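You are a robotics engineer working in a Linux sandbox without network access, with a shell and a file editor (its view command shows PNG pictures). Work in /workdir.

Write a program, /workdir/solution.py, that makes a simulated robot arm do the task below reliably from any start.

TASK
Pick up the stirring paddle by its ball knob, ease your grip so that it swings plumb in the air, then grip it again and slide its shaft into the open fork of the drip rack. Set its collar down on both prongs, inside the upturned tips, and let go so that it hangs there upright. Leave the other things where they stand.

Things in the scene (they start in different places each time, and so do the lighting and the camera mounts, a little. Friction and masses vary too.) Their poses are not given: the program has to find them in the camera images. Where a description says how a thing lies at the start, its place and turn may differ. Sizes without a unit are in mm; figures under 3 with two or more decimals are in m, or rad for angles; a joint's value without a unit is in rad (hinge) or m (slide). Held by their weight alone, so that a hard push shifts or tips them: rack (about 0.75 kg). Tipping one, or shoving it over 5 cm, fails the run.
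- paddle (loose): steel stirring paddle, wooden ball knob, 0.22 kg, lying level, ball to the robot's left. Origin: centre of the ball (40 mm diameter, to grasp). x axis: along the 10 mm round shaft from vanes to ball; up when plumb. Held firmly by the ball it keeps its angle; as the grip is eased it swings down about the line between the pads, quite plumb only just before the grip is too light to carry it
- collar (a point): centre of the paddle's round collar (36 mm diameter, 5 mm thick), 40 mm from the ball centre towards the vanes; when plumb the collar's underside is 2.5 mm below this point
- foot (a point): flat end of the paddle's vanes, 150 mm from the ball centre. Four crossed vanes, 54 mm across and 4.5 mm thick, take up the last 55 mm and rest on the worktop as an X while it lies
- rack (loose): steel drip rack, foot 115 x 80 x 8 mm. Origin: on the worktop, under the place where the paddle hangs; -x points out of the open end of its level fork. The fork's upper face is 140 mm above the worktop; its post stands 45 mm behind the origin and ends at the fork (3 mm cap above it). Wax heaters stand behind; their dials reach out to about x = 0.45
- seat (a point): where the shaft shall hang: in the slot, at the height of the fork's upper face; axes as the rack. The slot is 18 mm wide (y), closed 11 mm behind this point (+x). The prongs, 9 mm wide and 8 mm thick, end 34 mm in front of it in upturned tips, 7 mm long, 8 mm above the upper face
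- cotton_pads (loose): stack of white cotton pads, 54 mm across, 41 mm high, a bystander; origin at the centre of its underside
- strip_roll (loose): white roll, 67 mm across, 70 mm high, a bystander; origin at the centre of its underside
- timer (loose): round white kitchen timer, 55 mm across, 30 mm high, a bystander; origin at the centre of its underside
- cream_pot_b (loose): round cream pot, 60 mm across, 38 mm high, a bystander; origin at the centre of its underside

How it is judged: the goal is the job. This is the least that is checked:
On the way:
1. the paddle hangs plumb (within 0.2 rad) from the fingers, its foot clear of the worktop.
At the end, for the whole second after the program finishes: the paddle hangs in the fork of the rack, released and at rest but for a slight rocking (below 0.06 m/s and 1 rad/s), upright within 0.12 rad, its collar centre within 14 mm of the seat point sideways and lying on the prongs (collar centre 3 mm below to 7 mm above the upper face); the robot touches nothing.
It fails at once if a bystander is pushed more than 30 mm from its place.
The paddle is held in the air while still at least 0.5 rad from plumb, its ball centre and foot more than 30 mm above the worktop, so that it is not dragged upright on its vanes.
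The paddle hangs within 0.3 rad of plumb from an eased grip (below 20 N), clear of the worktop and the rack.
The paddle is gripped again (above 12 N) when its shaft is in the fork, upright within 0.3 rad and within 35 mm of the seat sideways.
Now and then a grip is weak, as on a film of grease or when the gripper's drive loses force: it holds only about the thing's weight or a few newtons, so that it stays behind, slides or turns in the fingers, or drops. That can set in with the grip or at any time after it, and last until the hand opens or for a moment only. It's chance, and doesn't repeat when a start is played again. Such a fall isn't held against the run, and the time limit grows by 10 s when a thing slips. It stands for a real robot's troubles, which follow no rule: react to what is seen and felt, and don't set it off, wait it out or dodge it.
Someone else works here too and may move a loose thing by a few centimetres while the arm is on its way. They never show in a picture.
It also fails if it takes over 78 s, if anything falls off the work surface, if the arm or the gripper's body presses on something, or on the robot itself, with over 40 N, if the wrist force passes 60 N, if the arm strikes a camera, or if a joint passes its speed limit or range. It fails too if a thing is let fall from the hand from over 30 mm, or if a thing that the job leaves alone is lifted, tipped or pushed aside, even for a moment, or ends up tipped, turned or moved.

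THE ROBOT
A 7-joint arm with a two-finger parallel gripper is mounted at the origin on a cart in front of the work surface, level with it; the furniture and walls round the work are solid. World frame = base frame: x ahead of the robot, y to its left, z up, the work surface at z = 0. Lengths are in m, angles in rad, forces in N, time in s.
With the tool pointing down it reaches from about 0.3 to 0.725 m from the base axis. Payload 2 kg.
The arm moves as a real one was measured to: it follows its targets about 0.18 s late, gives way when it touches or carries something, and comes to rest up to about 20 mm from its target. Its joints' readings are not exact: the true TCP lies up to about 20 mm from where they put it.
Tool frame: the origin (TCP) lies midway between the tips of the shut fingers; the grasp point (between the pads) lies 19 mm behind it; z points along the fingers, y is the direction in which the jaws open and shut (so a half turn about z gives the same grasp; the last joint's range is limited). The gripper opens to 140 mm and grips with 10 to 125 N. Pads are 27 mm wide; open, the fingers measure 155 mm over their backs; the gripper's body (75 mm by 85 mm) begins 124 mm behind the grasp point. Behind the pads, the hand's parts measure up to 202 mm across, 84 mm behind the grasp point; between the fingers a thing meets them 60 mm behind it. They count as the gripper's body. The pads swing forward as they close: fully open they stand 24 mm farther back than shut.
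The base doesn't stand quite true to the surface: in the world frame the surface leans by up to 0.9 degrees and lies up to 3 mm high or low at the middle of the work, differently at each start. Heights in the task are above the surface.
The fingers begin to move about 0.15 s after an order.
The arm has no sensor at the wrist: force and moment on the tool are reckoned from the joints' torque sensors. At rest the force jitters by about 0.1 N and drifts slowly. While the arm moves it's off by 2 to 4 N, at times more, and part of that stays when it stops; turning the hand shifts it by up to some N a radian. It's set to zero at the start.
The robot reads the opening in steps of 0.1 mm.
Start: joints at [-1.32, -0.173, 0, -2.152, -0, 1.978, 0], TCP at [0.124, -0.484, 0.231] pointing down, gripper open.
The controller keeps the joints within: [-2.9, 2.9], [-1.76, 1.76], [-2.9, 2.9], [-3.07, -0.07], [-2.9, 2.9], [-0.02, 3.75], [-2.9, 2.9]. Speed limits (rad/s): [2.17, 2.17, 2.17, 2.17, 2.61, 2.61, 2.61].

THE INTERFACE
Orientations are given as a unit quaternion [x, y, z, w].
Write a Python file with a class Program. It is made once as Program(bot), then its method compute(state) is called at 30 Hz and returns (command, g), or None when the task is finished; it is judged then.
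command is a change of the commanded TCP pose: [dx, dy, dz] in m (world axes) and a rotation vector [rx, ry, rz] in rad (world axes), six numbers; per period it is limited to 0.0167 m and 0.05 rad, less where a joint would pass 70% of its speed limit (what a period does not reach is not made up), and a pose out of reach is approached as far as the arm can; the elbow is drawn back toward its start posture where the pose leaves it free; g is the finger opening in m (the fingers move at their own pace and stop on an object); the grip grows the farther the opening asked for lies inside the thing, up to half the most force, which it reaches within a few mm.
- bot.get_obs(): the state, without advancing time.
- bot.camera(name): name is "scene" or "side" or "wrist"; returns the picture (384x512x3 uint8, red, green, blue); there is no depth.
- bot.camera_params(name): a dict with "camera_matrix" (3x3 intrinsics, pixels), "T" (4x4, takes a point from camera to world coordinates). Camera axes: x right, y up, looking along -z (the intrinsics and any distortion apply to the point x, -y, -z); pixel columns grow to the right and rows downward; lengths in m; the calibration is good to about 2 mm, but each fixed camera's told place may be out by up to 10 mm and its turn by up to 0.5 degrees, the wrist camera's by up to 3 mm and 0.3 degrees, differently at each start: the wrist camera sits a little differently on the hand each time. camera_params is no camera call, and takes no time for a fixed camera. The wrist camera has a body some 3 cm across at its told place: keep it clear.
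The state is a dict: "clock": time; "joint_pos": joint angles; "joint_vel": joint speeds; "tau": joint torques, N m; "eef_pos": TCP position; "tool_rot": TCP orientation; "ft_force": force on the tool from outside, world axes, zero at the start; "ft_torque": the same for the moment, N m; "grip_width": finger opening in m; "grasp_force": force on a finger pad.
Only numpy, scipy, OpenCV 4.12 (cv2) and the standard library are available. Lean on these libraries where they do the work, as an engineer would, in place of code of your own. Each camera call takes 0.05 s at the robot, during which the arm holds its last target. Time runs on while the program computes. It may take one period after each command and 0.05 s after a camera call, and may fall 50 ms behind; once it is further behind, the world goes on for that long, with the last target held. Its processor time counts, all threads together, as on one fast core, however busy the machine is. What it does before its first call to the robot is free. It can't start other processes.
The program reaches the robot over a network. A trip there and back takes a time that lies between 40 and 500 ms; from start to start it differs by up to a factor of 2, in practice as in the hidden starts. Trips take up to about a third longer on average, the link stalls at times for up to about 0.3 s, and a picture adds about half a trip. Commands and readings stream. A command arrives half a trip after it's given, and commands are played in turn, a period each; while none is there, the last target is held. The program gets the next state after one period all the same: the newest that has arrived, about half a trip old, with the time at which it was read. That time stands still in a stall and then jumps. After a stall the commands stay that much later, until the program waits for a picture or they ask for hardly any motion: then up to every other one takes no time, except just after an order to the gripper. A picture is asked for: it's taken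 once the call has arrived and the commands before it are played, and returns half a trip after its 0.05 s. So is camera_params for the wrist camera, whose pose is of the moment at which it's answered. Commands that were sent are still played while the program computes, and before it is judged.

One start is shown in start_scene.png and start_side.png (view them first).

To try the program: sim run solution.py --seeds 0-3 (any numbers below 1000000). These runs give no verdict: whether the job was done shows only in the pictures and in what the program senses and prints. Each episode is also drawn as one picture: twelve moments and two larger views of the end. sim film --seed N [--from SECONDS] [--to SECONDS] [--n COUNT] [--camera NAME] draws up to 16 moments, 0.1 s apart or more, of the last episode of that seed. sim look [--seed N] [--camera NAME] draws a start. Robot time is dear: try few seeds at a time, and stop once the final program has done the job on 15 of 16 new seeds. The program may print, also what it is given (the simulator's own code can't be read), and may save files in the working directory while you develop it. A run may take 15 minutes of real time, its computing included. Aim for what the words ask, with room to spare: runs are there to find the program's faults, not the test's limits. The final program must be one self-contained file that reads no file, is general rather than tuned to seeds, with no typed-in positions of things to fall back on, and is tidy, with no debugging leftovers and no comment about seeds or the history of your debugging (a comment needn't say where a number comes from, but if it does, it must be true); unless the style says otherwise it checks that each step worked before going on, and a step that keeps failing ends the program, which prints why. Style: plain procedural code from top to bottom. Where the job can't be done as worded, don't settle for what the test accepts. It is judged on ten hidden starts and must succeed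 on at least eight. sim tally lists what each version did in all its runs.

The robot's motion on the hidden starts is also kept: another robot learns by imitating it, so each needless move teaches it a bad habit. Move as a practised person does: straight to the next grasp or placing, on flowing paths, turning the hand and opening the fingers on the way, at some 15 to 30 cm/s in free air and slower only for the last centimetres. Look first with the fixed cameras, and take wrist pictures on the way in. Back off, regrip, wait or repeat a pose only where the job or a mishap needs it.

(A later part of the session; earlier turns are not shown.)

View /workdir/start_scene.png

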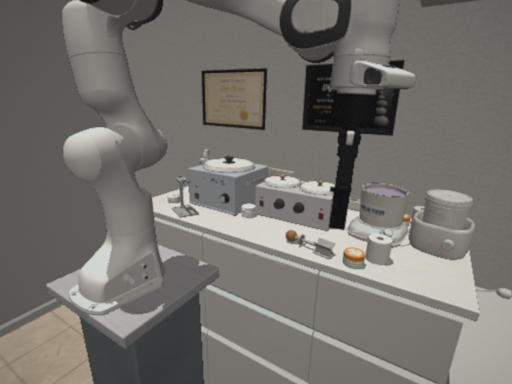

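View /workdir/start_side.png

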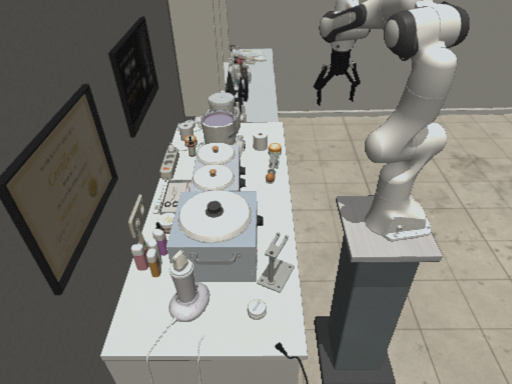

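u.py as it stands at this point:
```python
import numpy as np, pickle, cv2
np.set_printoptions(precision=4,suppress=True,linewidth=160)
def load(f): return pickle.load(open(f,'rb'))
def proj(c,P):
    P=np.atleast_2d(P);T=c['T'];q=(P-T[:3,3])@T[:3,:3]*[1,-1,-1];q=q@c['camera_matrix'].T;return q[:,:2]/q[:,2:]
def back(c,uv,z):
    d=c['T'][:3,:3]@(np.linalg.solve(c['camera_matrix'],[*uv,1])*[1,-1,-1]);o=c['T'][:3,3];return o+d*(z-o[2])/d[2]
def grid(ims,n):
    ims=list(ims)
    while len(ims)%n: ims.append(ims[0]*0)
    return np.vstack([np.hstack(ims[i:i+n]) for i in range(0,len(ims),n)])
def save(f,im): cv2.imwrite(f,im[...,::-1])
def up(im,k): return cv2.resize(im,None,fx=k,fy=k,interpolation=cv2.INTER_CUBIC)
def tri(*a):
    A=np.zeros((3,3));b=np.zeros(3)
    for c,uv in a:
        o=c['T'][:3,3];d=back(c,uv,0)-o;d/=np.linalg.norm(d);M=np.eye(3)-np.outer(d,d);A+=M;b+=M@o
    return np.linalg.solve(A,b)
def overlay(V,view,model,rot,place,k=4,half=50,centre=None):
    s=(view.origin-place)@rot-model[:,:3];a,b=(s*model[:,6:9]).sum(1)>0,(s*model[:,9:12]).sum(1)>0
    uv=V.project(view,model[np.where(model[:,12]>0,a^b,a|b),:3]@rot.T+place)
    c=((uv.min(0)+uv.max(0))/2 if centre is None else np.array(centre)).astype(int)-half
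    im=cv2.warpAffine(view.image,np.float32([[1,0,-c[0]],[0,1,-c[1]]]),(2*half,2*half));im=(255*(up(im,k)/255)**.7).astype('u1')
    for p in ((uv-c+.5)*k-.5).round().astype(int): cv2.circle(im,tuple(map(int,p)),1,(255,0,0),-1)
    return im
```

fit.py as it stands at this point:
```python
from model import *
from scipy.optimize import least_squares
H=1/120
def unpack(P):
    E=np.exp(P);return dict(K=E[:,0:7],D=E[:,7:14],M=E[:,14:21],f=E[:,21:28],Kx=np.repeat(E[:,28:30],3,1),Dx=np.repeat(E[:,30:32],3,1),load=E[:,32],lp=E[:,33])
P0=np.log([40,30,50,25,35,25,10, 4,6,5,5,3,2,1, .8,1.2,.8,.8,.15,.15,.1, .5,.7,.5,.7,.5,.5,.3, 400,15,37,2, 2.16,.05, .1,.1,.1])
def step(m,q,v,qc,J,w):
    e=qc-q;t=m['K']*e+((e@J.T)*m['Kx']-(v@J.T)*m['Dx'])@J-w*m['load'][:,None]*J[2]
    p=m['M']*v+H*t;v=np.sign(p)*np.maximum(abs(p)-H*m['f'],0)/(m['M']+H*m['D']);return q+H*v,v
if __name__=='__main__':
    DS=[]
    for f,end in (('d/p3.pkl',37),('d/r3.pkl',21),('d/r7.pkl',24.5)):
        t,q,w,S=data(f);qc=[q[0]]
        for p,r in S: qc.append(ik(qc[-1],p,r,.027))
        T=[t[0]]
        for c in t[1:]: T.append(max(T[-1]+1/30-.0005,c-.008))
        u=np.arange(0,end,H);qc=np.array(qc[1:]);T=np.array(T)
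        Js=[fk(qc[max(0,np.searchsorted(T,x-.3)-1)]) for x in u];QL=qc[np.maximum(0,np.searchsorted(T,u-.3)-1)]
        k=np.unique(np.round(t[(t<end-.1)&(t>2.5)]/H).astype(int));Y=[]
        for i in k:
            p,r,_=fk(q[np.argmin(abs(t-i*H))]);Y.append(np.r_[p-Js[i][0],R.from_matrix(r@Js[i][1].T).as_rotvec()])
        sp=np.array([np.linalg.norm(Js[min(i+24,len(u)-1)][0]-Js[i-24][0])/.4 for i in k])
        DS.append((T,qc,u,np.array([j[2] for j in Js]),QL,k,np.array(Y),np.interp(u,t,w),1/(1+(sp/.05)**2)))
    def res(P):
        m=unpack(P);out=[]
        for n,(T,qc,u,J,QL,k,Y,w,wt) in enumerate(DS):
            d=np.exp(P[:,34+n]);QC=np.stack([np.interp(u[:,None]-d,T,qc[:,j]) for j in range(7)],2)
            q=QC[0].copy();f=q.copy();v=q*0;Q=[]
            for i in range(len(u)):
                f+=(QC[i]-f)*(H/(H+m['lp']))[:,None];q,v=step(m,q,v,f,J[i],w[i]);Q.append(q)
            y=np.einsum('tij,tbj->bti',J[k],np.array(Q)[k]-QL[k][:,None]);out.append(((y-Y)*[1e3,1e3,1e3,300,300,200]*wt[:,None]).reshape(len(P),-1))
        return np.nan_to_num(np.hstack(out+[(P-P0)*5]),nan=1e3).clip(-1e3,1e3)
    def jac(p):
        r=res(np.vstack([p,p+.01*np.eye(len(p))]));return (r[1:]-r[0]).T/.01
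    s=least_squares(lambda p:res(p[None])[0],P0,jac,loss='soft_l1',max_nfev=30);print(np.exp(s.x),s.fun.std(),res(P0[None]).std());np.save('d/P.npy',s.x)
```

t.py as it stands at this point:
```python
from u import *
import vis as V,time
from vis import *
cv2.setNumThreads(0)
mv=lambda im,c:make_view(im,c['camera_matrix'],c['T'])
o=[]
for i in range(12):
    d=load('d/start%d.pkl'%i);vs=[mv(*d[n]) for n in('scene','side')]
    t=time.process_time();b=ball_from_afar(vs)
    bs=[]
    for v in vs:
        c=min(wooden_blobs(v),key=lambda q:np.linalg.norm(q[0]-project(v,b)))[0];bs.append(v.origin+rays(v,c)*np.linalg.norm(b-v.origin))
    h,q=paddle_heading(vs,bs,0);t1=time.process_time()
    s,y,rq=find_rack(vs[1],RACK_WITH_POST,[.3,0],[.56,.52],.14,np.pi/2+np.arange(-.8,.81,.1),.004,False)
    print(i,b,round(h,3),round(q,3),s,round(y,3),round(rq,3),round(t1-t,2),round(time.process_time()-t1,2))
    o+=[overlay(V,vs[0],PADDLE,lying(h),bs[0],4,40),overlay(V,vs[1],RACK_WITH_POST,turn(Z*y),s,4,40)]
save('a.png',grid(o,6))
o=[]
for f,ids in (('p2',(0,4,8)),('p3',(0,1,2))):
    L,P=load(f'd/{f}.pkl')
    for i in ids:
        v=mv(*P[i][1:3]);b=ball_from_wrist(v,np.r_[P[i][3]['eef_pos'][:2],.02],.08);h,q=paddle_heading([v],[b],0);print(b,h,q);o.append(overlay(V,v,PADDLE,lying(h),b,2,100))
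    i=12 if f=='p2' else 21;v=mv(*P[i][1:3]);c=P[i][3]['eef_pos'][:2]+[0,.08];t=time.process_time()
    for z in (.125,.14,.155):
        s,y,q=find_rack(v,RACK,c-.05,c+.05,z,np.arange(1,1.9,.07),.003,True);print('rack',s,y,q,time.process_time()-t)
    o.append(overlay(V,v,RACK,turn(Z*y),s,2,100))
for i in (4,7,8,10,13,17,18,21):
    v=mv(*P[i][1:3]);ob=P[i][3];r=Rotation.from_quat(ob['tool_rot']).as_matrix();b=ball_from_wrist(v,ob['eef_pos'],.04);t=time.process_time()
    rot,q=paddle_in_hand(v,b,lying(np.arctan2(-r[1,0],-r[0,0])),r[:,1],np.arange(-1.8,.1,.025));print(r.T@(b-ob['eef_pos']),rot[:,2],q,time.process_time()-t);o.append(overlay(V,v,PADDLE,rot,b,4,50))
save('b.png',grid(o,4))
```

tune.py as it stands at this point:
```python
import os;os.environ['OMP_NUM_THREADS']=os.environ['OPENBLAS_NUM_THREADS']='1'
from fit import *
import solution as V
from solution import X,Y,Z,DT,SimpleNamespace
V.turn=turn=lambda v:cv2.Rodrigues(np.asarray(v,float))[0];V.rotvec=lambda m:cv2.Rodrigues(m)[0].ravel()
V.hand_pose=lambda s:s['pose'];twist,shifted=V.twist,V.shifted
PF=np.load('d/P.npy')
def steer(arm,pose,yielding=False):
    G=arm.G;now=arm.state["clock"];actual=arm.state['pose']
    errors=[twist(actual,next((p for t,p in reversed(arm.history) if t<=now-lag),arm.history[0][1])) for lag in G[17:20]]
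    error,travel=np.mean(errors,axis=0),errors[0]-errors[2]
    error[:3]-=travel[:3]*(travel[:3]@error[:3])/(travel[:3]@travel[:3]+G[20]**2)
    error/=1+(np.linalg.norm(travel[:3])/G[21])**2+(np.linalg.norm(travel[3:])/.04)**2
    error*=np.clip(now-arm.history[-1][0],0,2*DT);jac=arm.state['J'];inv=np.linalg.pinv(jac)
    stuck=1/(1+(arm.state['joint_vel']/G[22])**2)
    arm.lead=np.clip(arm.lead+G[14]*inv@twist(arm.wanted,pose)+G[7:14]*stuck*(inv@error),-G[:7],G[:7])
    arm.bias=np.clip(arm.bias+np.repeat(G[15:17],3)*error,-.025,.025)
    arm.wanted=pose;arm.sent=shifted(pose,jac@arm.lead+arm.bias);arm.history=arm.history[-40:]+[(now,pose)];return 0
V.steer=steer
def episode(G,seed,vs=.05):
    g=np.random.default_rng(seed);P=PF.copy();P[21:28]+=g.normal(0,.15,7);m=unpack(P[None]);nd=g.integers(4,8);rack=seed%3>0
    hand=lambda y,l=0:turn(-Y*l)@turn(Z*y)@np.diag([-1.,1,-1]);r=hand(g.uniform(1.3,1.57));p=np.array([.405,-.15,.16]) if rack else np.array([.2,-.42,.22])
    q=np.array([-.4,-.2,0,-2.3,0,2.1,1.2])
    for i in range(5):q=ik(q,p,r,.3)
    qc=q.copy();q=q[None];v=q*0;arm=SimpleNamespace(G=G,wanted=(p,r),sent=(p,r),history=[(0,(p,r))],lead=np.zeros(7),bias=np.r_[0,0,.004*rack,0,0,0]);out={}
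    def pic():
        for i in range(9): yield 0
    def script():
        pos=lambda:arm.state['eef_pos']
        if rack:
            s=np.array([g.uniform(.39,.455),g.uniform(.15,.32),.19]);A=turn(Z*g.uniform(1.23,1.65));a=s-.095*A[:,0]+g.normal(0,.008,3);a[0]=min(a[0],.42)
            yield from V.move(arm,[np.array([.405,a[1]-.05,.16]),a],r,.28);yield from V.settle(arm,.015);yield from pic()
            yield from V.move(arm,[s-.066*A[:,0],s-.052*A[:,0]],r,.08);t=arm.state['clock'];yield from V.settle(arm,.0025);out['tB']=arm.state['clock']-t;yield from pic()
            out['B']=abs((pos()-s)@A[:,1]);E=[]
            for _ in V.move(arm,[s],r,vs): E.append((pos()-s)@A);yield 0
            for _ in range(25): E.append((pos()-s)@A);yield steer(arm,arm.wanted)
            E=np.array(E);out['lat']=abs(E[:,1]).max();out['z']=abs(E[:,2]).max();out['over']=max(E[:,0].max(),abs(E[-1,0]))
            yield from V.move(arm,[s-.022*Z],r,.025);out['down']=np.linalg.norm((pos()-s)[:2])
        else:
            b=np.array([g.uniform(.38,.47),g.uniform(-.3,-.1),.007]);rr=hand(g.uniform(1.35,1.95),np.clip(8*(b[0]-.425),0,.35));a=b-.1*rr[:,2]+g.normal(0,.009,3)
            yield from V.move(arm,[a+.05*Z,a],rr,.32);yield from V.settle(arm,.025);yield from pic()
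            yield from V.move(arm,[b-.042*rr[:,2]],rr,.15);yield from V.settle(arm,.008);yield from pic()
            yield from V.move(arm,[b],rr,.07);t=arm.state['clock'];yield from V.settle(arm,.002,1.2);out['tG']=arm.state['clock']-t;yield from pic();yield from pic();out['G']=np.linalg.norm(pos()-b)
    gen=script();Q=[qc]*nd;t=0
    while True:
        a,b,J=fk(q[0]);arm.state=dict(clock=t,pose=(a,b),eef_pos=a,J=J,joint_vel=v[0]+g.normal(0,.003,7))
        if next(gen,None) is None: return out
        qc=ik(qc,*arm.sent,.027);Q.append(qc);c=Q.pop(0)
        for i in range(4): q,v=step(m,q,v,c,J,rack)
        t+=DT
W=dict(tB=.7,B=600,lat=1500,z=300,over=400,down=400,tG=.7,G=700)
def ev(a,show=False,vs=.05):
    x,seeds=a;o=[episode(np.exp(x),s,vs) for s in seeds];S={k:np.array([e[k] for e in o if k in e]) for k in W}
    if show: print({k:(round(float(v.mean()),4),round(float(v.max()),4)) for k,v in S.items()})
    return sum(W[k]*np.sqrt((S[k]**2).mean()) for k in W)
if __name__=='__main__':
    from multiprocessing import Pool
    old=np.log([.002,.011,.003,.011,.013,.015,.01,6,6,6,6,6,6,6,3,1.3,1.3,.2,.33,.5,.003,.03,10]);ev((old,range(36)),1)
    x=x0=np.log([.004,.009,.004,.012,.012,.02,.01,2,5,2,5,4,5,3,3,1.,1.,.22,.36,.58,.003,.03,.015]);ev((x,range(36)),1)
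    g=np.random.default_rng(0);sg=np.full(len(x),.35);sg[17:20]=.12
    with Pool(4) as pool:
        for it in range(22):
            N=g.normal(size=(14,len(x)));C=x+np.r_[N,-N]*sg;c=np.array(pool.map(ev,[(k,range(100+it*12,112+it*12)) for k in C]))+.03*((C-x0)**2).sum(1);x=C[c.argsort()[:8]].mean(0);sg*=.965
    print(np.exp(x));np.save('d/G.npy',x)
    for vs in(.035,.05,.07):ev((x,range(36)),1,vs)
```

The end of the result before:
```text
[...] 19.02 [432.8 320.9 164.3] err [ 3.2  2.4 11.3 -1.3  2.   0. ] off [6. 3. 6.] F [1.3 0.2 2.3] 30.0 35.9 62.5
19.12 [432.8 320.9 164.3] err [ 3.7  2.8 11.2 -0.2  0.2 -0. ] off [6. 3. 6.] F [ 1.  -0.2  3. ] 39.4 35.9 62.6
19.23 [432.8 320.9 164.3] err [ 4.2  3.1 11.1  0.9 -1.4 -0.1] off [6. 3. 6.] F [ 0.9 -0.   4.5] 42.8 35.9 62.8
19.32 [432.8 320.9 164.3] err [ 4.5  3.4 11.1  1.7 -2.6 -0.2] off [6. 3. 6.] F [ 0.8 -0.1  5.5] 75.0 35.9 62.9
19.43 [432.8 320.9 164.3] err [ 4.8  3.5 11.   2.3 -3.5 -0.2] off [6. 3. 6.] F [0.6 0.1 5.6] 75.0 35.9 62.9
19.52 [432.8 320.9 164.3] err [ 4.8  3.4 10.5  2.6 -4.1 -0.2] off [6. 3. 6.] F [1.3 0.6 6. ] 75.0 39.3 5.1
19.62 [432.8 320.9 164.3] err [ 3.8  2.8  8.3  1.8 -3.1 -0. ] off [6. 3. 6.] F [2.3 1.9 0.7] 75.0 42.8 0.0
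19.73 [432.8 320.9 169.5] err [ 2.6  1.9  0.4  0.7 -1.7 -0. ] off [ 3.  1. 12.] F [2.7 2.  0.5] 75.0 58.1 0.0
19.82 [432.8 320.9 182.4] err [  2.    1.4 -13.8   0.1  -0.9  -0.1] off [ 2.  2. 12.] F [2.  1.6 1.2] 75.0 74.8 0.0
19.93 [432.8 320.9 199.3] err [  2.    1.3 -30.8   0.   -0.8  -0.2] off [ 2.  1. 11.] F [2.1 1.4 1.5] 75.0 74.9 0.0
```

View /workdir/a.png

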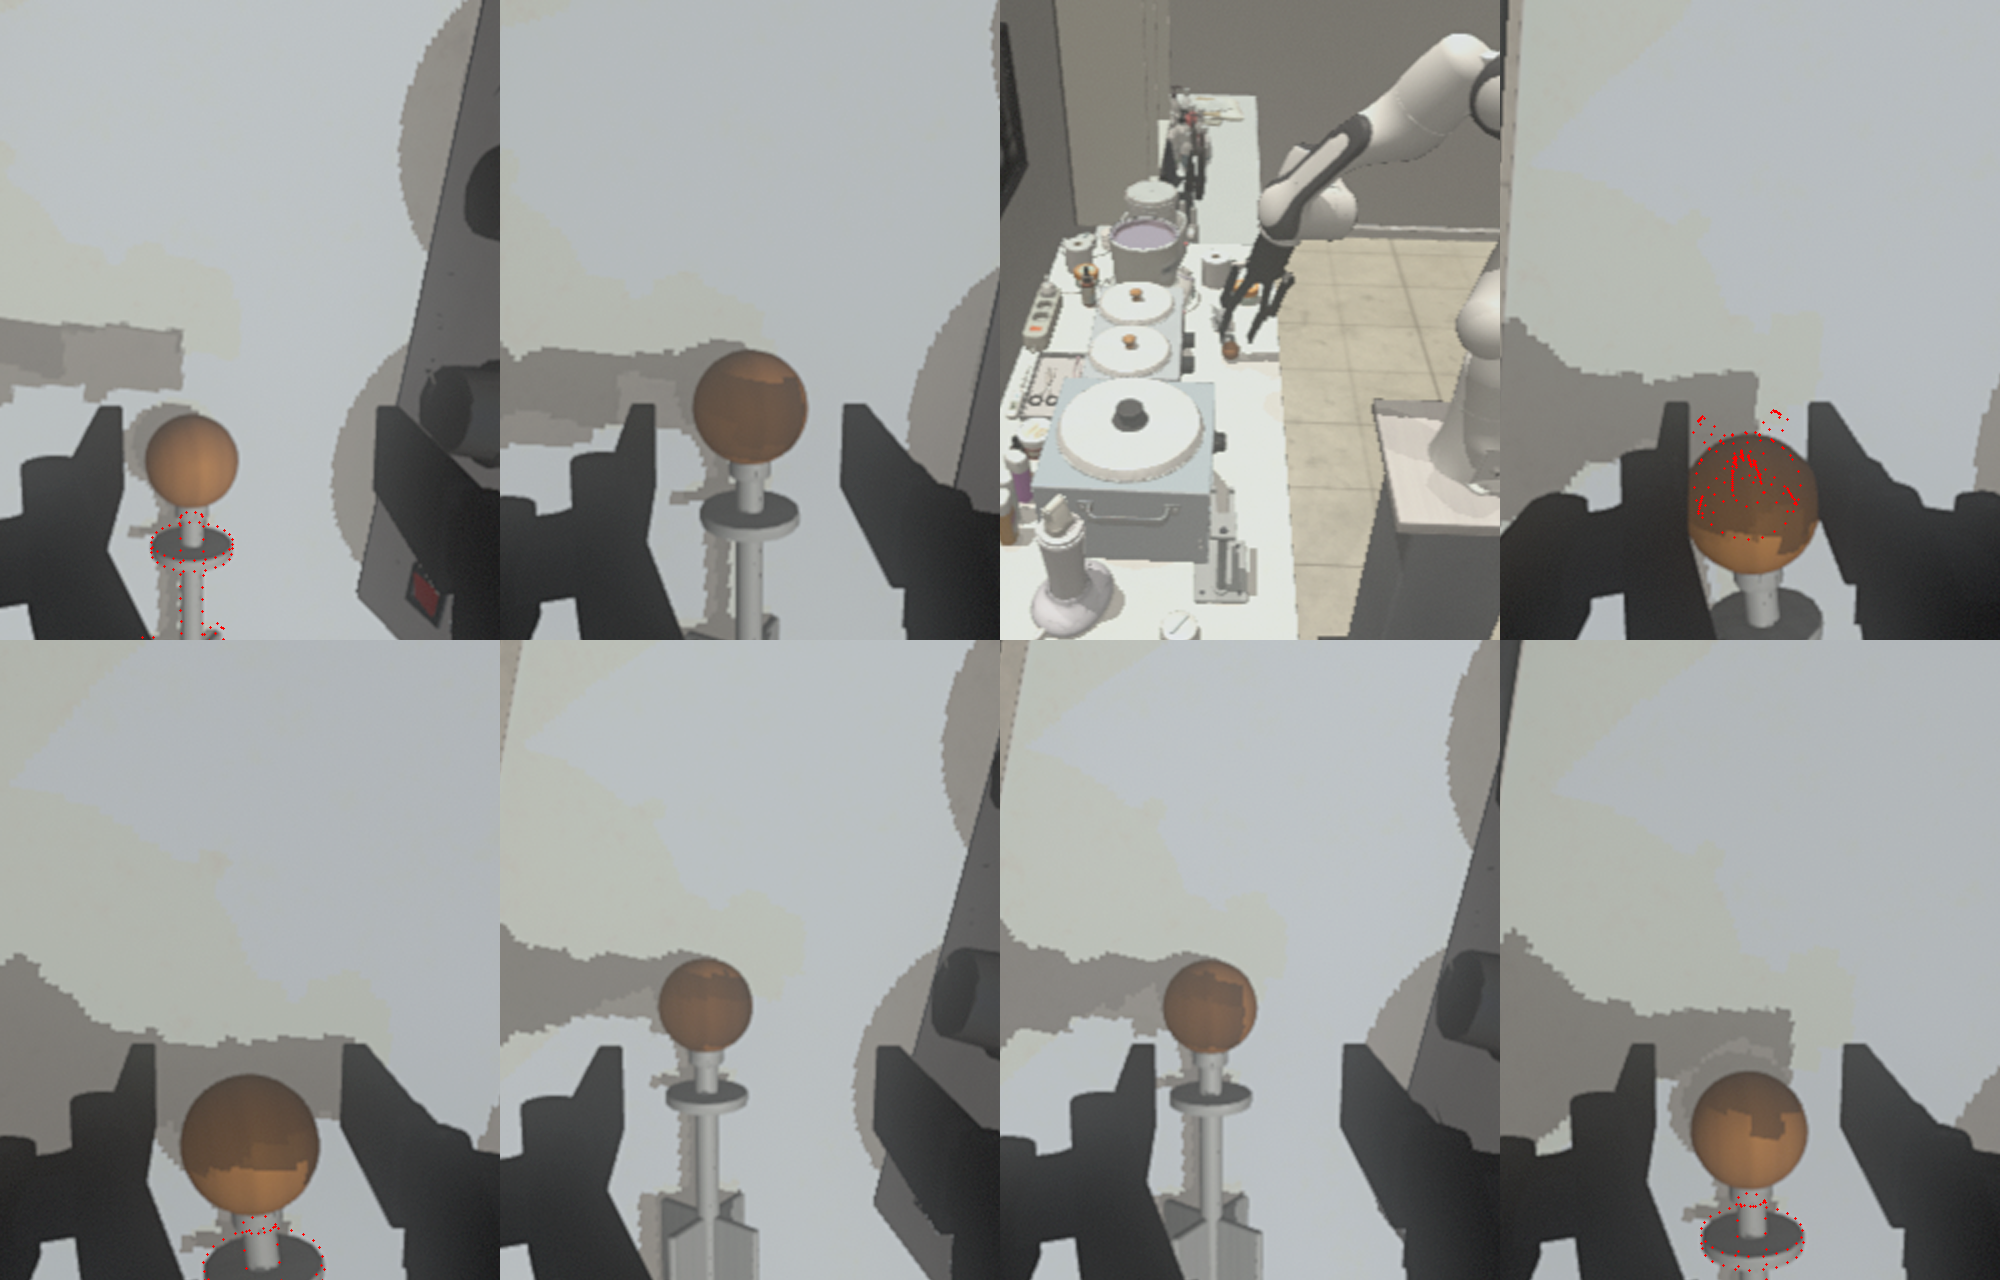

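```bash
cd /workdir; mkdir -p old; cp d/r*.pkl old/; python3 - <<'E'
s=open('fit.py').read()
s=s.replace("(('d/p3.pkl',37),('d/r3.pkl',21),('d/r7.pkl',24.5))","(('d/p3.pkl',37),('old/r3.pkl',21),('old/r7.pkl',21),('old/r0.pkl',20),('old/r11.pkl',19.3),('old/r12.pkl',17.3),('old/r13.pkl',18.5))")
s=s.replace("2.16,.05, .1,.1,.1])","2.16,.02]+[.15]*7+[1]*63)")
s=s.replace("d=np.exp(P[:,34+n]);","m=unpack(P);m['f']=m['f']*np.exp(P[:,41+9*n:48+9*n]);m['load']=m['load']*np.exp(P[:,48+9*n]);m['D']=m['D']*np.exp(P[:,49+9*n,None]);d=np.exp(P[:,34+n]);")
s=s.replace("for c in t[1:]: T.append(max(T[-1]+1/30-.0005,c-.008))","""pt=[p.t if hasattr(p,'t') else p[3]['clock'] for p in load(f)[1]]
        for a,c in zip(t,t[1:]): T.append(c if any(a<x<=c+.001 for x in pt) else max(T[-1]+1/30-.001,c-.008))""")
s=s.replace("print(np.exp(s.x),","print(np.exp(s.x[:28]).reshape(4,7),np.exp(s.x[28:41]),np.exp(s.x[41:]).reshape(7,9),sep='\\n');print(")
open('fit.py','w').write(s)
E
time python3 fit.py; python3 -c "
from u import *
D=[load('d/start%d.pkl'%i) for i in range(12)]
for d in D: im=d['wrist'][0];print(im[225:232,128:134].mean((0,1)).round(),im[225:232,408:414].mean((0,1)).round(),im[378:,260:300].mean((0,1)).round())
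for n in (0,7,9,11,12,13):
  L,P=load('d/r%d.pkl'%n);im=P[-3].image;print(n,im[225:230,232:236].mean((0,1)).round(),im[225:230,315:320].mean((0,1)).round(),im[200:205,270:275].mean((0,1)).round(),im[235:240,270:275].mean((0,1)).round())
save('a.png',grid([d['wrist'][0] for d in D],4))"
```

View /workdir/a.png

```text
[[ 45.0591  28.4934  37.9041  31.6663 340.345   23.0566  11.9803]
 [  4.6582   5.6993   4.3107   5.3379  36.9209   1.1725   1.1805]
 [  0.7447   0.8189   0.7027   0.6264   0.1507   0.0506   0.0902]
 [  1.2394   0.4424   0.9216   0.7509   4.0444   0.7682   0.2985]]
[106.675    0.328    2.6923   0.4735   1.6473   0.0149   0.1481   0.2006   0.2697   0.2081   0.1975   0.2056   0.2337]
[[0.9907 0.7958 1.0009 0.9669 1.0306 1.0345 0.9678 0.8545 1.1841]
 [0.974  1.0991 0.9331 1.0112 1.0382 1.1234 0.9924 1.0129 0.9303]
 [1.1426 1.6155 1.189  1.434  1.2174 1.0032 1.0517 0.9971 0.7318]
 [0.9354 1.2217 0.9329 1.1706 1.079  1.01   1.0187 1.1538 0.9707]
 [1.1708 0.8735 1.149  1.0119 1.3936 1.0979 1.1542 0.8165 1.0998]
 [1.0184 0.6373 1.0277 0.8049 0.9672 0.9827 0.9408 0.977  1.1179]
 [1.0211 0.6831 1.0358 0.9263 0.8187 0.9302 0.9027 0.9817 1.143 ]]
0.8778884587876852 2.12827025704672
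[15. 15. 16.] [15. 15. 16.] [15. 15. 16.]
[15. 16. 16.] [45. 43. 40.] [15. 15. 16.]
[18. 17. 18.] [14. 14. 15.] [15. 14. 15.]
[16. 16. 16.] [16. 16. 17.] [16. 16. 16.]
[25. 24. 24.] [29. 30. 31.] [20. 19. 20.]
[14. 14. 15.] [14. 14. 15.] [15. 15. 16.]
[14. 14. 15.] [13. 14. 14.] [14. 14. 15.]
[13. 13. 14.] [13. 13. 14.] [14. 13. 14.]
[14. 14. 15.] [15. 15. 15.] [15. 15. 15.]
[46. 44. 40.] [34. 35. 35.] [23. 22. 22.]
[15. 15. 15.] [14. 14. 15.] [15. 15. 16.]
[18. 18. 19.] [15. 15. 16.] [17. 17. 18.]
0 [20. 20. 22.] [19. 21. 22.] [142.  95.  56.] [146.  97.  57.]
7 [16. 15. 16.] [15. 14. 16.] [84. 56. 33.] [65. 44. 27.]
9 [48. 46. 45.] [47. 46. 48.] [131.  91.  60.] [92. 66. 47.]
11 [25. 24. 26.] [22. 22. 24.] [143.  94.  53.] [164. 107.  59.]
12 [22. 22. 23.] [17. 17. 19.] [88. 60. 37.] [107.  72.  43.]
13 [44. 41. 40.] [41. 39. 38.] [94. 67. 47.] [91. 67. 47.]

real	0m32.469s
user	0m49.895s
sys	0m0.611s
```

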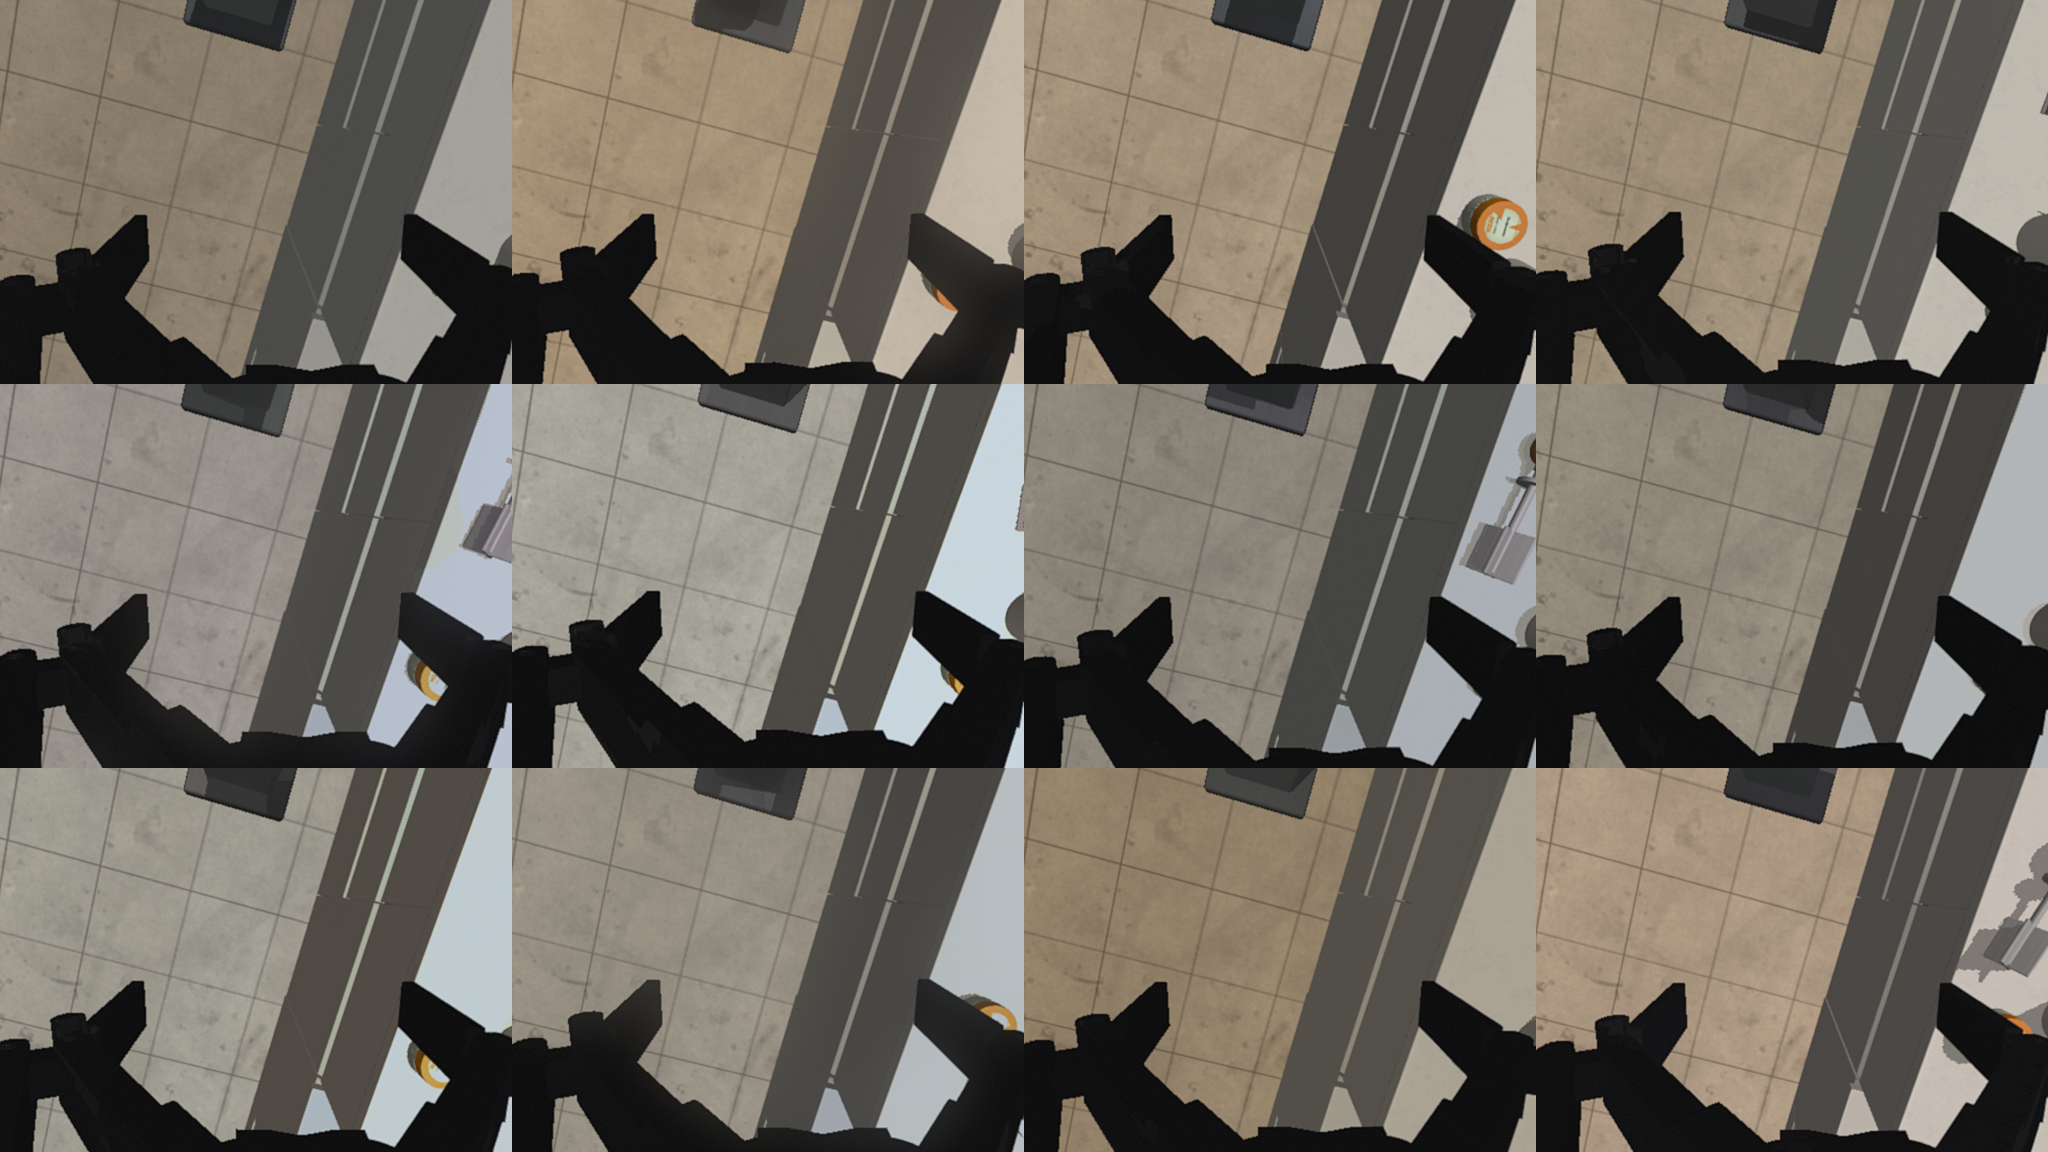

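```bash
cd /workdir; python3 - <<'E'
s=open('tune.py').read()
s=s.replace("P[21:28]+=g.normal(0,.15,7)","P[21:28]+=g.normal(0,.1,7)+g.uniform(-1,1)*np.array([.12,.5,.15,.35,.2,.1,.1])")
s=s.replace("    error*=np.clip(now","    kp=np.r_[G[23]*error[:3],0,0,0];arm.kp=.7*getattr(arm,'kp',0)+.3*kp\n    error*=np.clip(now").replace("jac@arm.lead+arm.bias)","jac@arm.lead+arm.bias+arm.kp)")
a=s.index("            yield from V.move(arm,[s-.066");b=s.index("            yield from V.move(arm,[s-.022")
s=s[:a]+'''            yield from V.move(arm,[s-.07*A[:,0],s-.056*A[:,0]],r,.09);t=arm.state['clock'];yield from V.settle(arm,.005,.6);yield from pic()
            s=s+g.normal(0,.0008,3);E=[];x=(arm.wanted[0]-s)@A[:,0];sp=0
            for _ in range(300):
                e=(pos()-s)@A;E.append(e);al=G[24]+G[25]*max(-e[0]-.04,0)
                sp+=.3*(vs*np.clip(2-abs(e[1])/al,0,1)-sp);x+=min(sp,.008-3*x)*DT;yield steer(arm,(s+x*A[:,0],r))
                if x>=0:break
            out['tB']=arm.state['clock']-t
            for _ in range(8): E.append((pos()-s)@A);yield steer(arm,arm.wanted)
            yield from pic();E.append((pos()-s)@A)
            E=np.array(E);E=E[E[:,0]>min(-.04,E[-1,0]-1e-5)];out['B']=abs(E[0,1]);out['lat']=abs(E[:,1]).max();out['z']=abs(E[:,2]).max();out['over']=max(E[:,0].max(),abs(E[-1,0]))
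'''+s[b:]
s=s.replace("r,.025);out['down']","r,.025);yield from pic();out['down']").replace("vs=.05","vs=.028").replace("(.035,.05,.07)","(.02,.028,.04)").replace("g.uniform(1.23,1.65)","g.uniform(1.08,1.68)").replace("z=300","z=150")
a=s.index("    old=np");b=s.index("    g=np.random.default_rng(0)")
s=s[:a]+"    x=x0=np.log([.0045,.007,.004,.01,.005,.017,.01,2,3.2,2.4,4,5,4,4.5,3.5,1.4,.9,.2,.37,.5,.0015,.035,.02,.4,.0012,.15]);ev((np.r_[np.load('d/G.npy')[:23],-9,x[24:]],range(45)),1);ev((x,range(45)),1)\n"+s[b:].replace("range(36)","range(45)").replace("d/G.npy","d/G2.npy").replace("range(22)","range(36)").replace("100+it*12,112+it*12","100+it*15,115+it*15").replace(".965",".975")
open('tune2.py','w').write(s)
E
cat > t.py <<'E'
from u import *
for n in (9,13,11,7):
  L,P=load('d/r%d.pkl'%n)
  for v in (P[3],P[-3],P[0],P[1]):
    g=v.image.astype('f4').mean(2);m=cv2.erode((g<55).astype('u1'),np.ones((5,5)))>0;m[:205]=0;m[:260,330:]=0;o=[]
    for sg in (15,20,25,30,40,60):
        b=cv2.GaussianBlur(g,(0,0),sg);p=np.polyfit(b[m],g[m],1);o.append('%d:%.2f,%.0f,%.2f'%(sg,*p,np.median(abs(np.polyval(p,b[m])-g[m]))))
    b=cv2.GaussianBlur(g,(0,0),30);k=b>70
    print(n,v.name,*(o if v.name=='wrist' else []),np.percentile(((g-14)/(b-14))[k],[.1,.5,1]))
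E
python3 t.py; time python3 tune2.py
```

```text
9 wrist 15:0.39,9,3.04 20:0.38,7,2.93 25:0.38,5,2.94 30:0.38,4,3.11 40:0.35,3,3.32 60:0.32,2,3.44 [-0.0392  0.1242  0.2131]
9 wrist 15:0.47,10,3.39 20:0.46,8,2.81 25:0.45,6,2.54 30:0.46,4,2.72 40:0.48,0,3.67 60:0.57,-10,4.95 [0.1217 0.2514 0.2999]
9 scene [0.0365 0.0758 0.1181]
9 side [0.2314 0.2749 0.3181]
13 wrist 15:0.23,16,3.29 20:0.23,15,2.86 25:0.23,13,2.64 30:0.23,12,2.67 40:0.22,11,2.90 60:0.22,9,3.08 [0.0536 0.091  0.1135]
13 wrist 15:0.22,18,2.36 20:0.21,17,2.23 25:0.21,16,2.17 30:0.21,15,2.17 40:0.22,12,2.08 60:0.31,3,2.04 [0.0805 0.12   0.1414]
{'tB': (2.8133, 3.6333), 'B': (0.001, 0.0036), 'lat': (0.0011, 0.0036), 'z': (0.0018, 0.0034), 'over': (0.0006, 0.0019), 'down': (0.0009, 0.0023), 'tG': (0.6356, 1.2), 'G': (0.0016, 0.0036)}
{'tB': (2.87, 3.4667), 'B': (0.0013, 0.0037), 'lat': (0.0016, 0.0037), 'z': (0.002, 0.0044), 'over': (0.0007, 0.0017), 'down': (0.0011, 0.0021), 'tG': (0.5533, 1.2), 'G': (0.0019, 0.0058)}
[0.0016 0.0036 0.0044 0.0068 0.003  0.0146 0.0078 1.2217 2.6377 3.091  2.4538 4.0706 2.0668 5.1924 2.9208 2.0177 0.4874 0.1541 0.3726 0.4605 0.0009 0.037
 0.0177 0.1541 0.0012 0.2008]
{'tB': (3.5033, 4.1333), 'B': (0.0006, 0.0022), 'lat': (0.0009, 0.0025), 'z': (0.0013, 0.004), 'over': (0.0004, 0.0013), 'down': (0.0006, 0.0023), 'tG': (0.6689, 1.1333), 'G': (0.0016, 0.0033)}
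{'tB': (2.77, 3.0333), 'B': (0.0008, 0.0018), 'lat': (0.0011, 0.0018), 'z': (0.0017, 0.0032), 'over': (0.0004, 0.0012), 'down': (0.0006, 0.002), 'tG': (0.6689, 1.1333), 'G': (0.0016, 0.0033)}
{'tB': (2.2878, 2.7333), 'B': (0.0011, 0.0028), 'lat': (0.0014, 0.0028), 'z': (0.0026, 0.0043), 'over': (0.0004, 0.0013), 'down': (0.0006, 0.0017), 'tG': (0.6689, 1.1333), 'G': (0.0016, 0.0033)}
Traceback (most recent call last):
  File "/workdir/t.py", line 7, in <module>
    b=cv2.GaussianBlur(g,(0,0),sg);p=np.polyfit(b[m],g[m],1);o.append('%d:%.2f,%.0f,%.2f'%(sg,*p,np.median(abs(np.polyval(p,b[m])-g[m]))))
                                     ~~~~~~~~~~^^^^^^^^^^^^^
TypeError: expected non-empty vector for x

real	8m44.877s
user	29m33.026s
sys	0m0.194s
```

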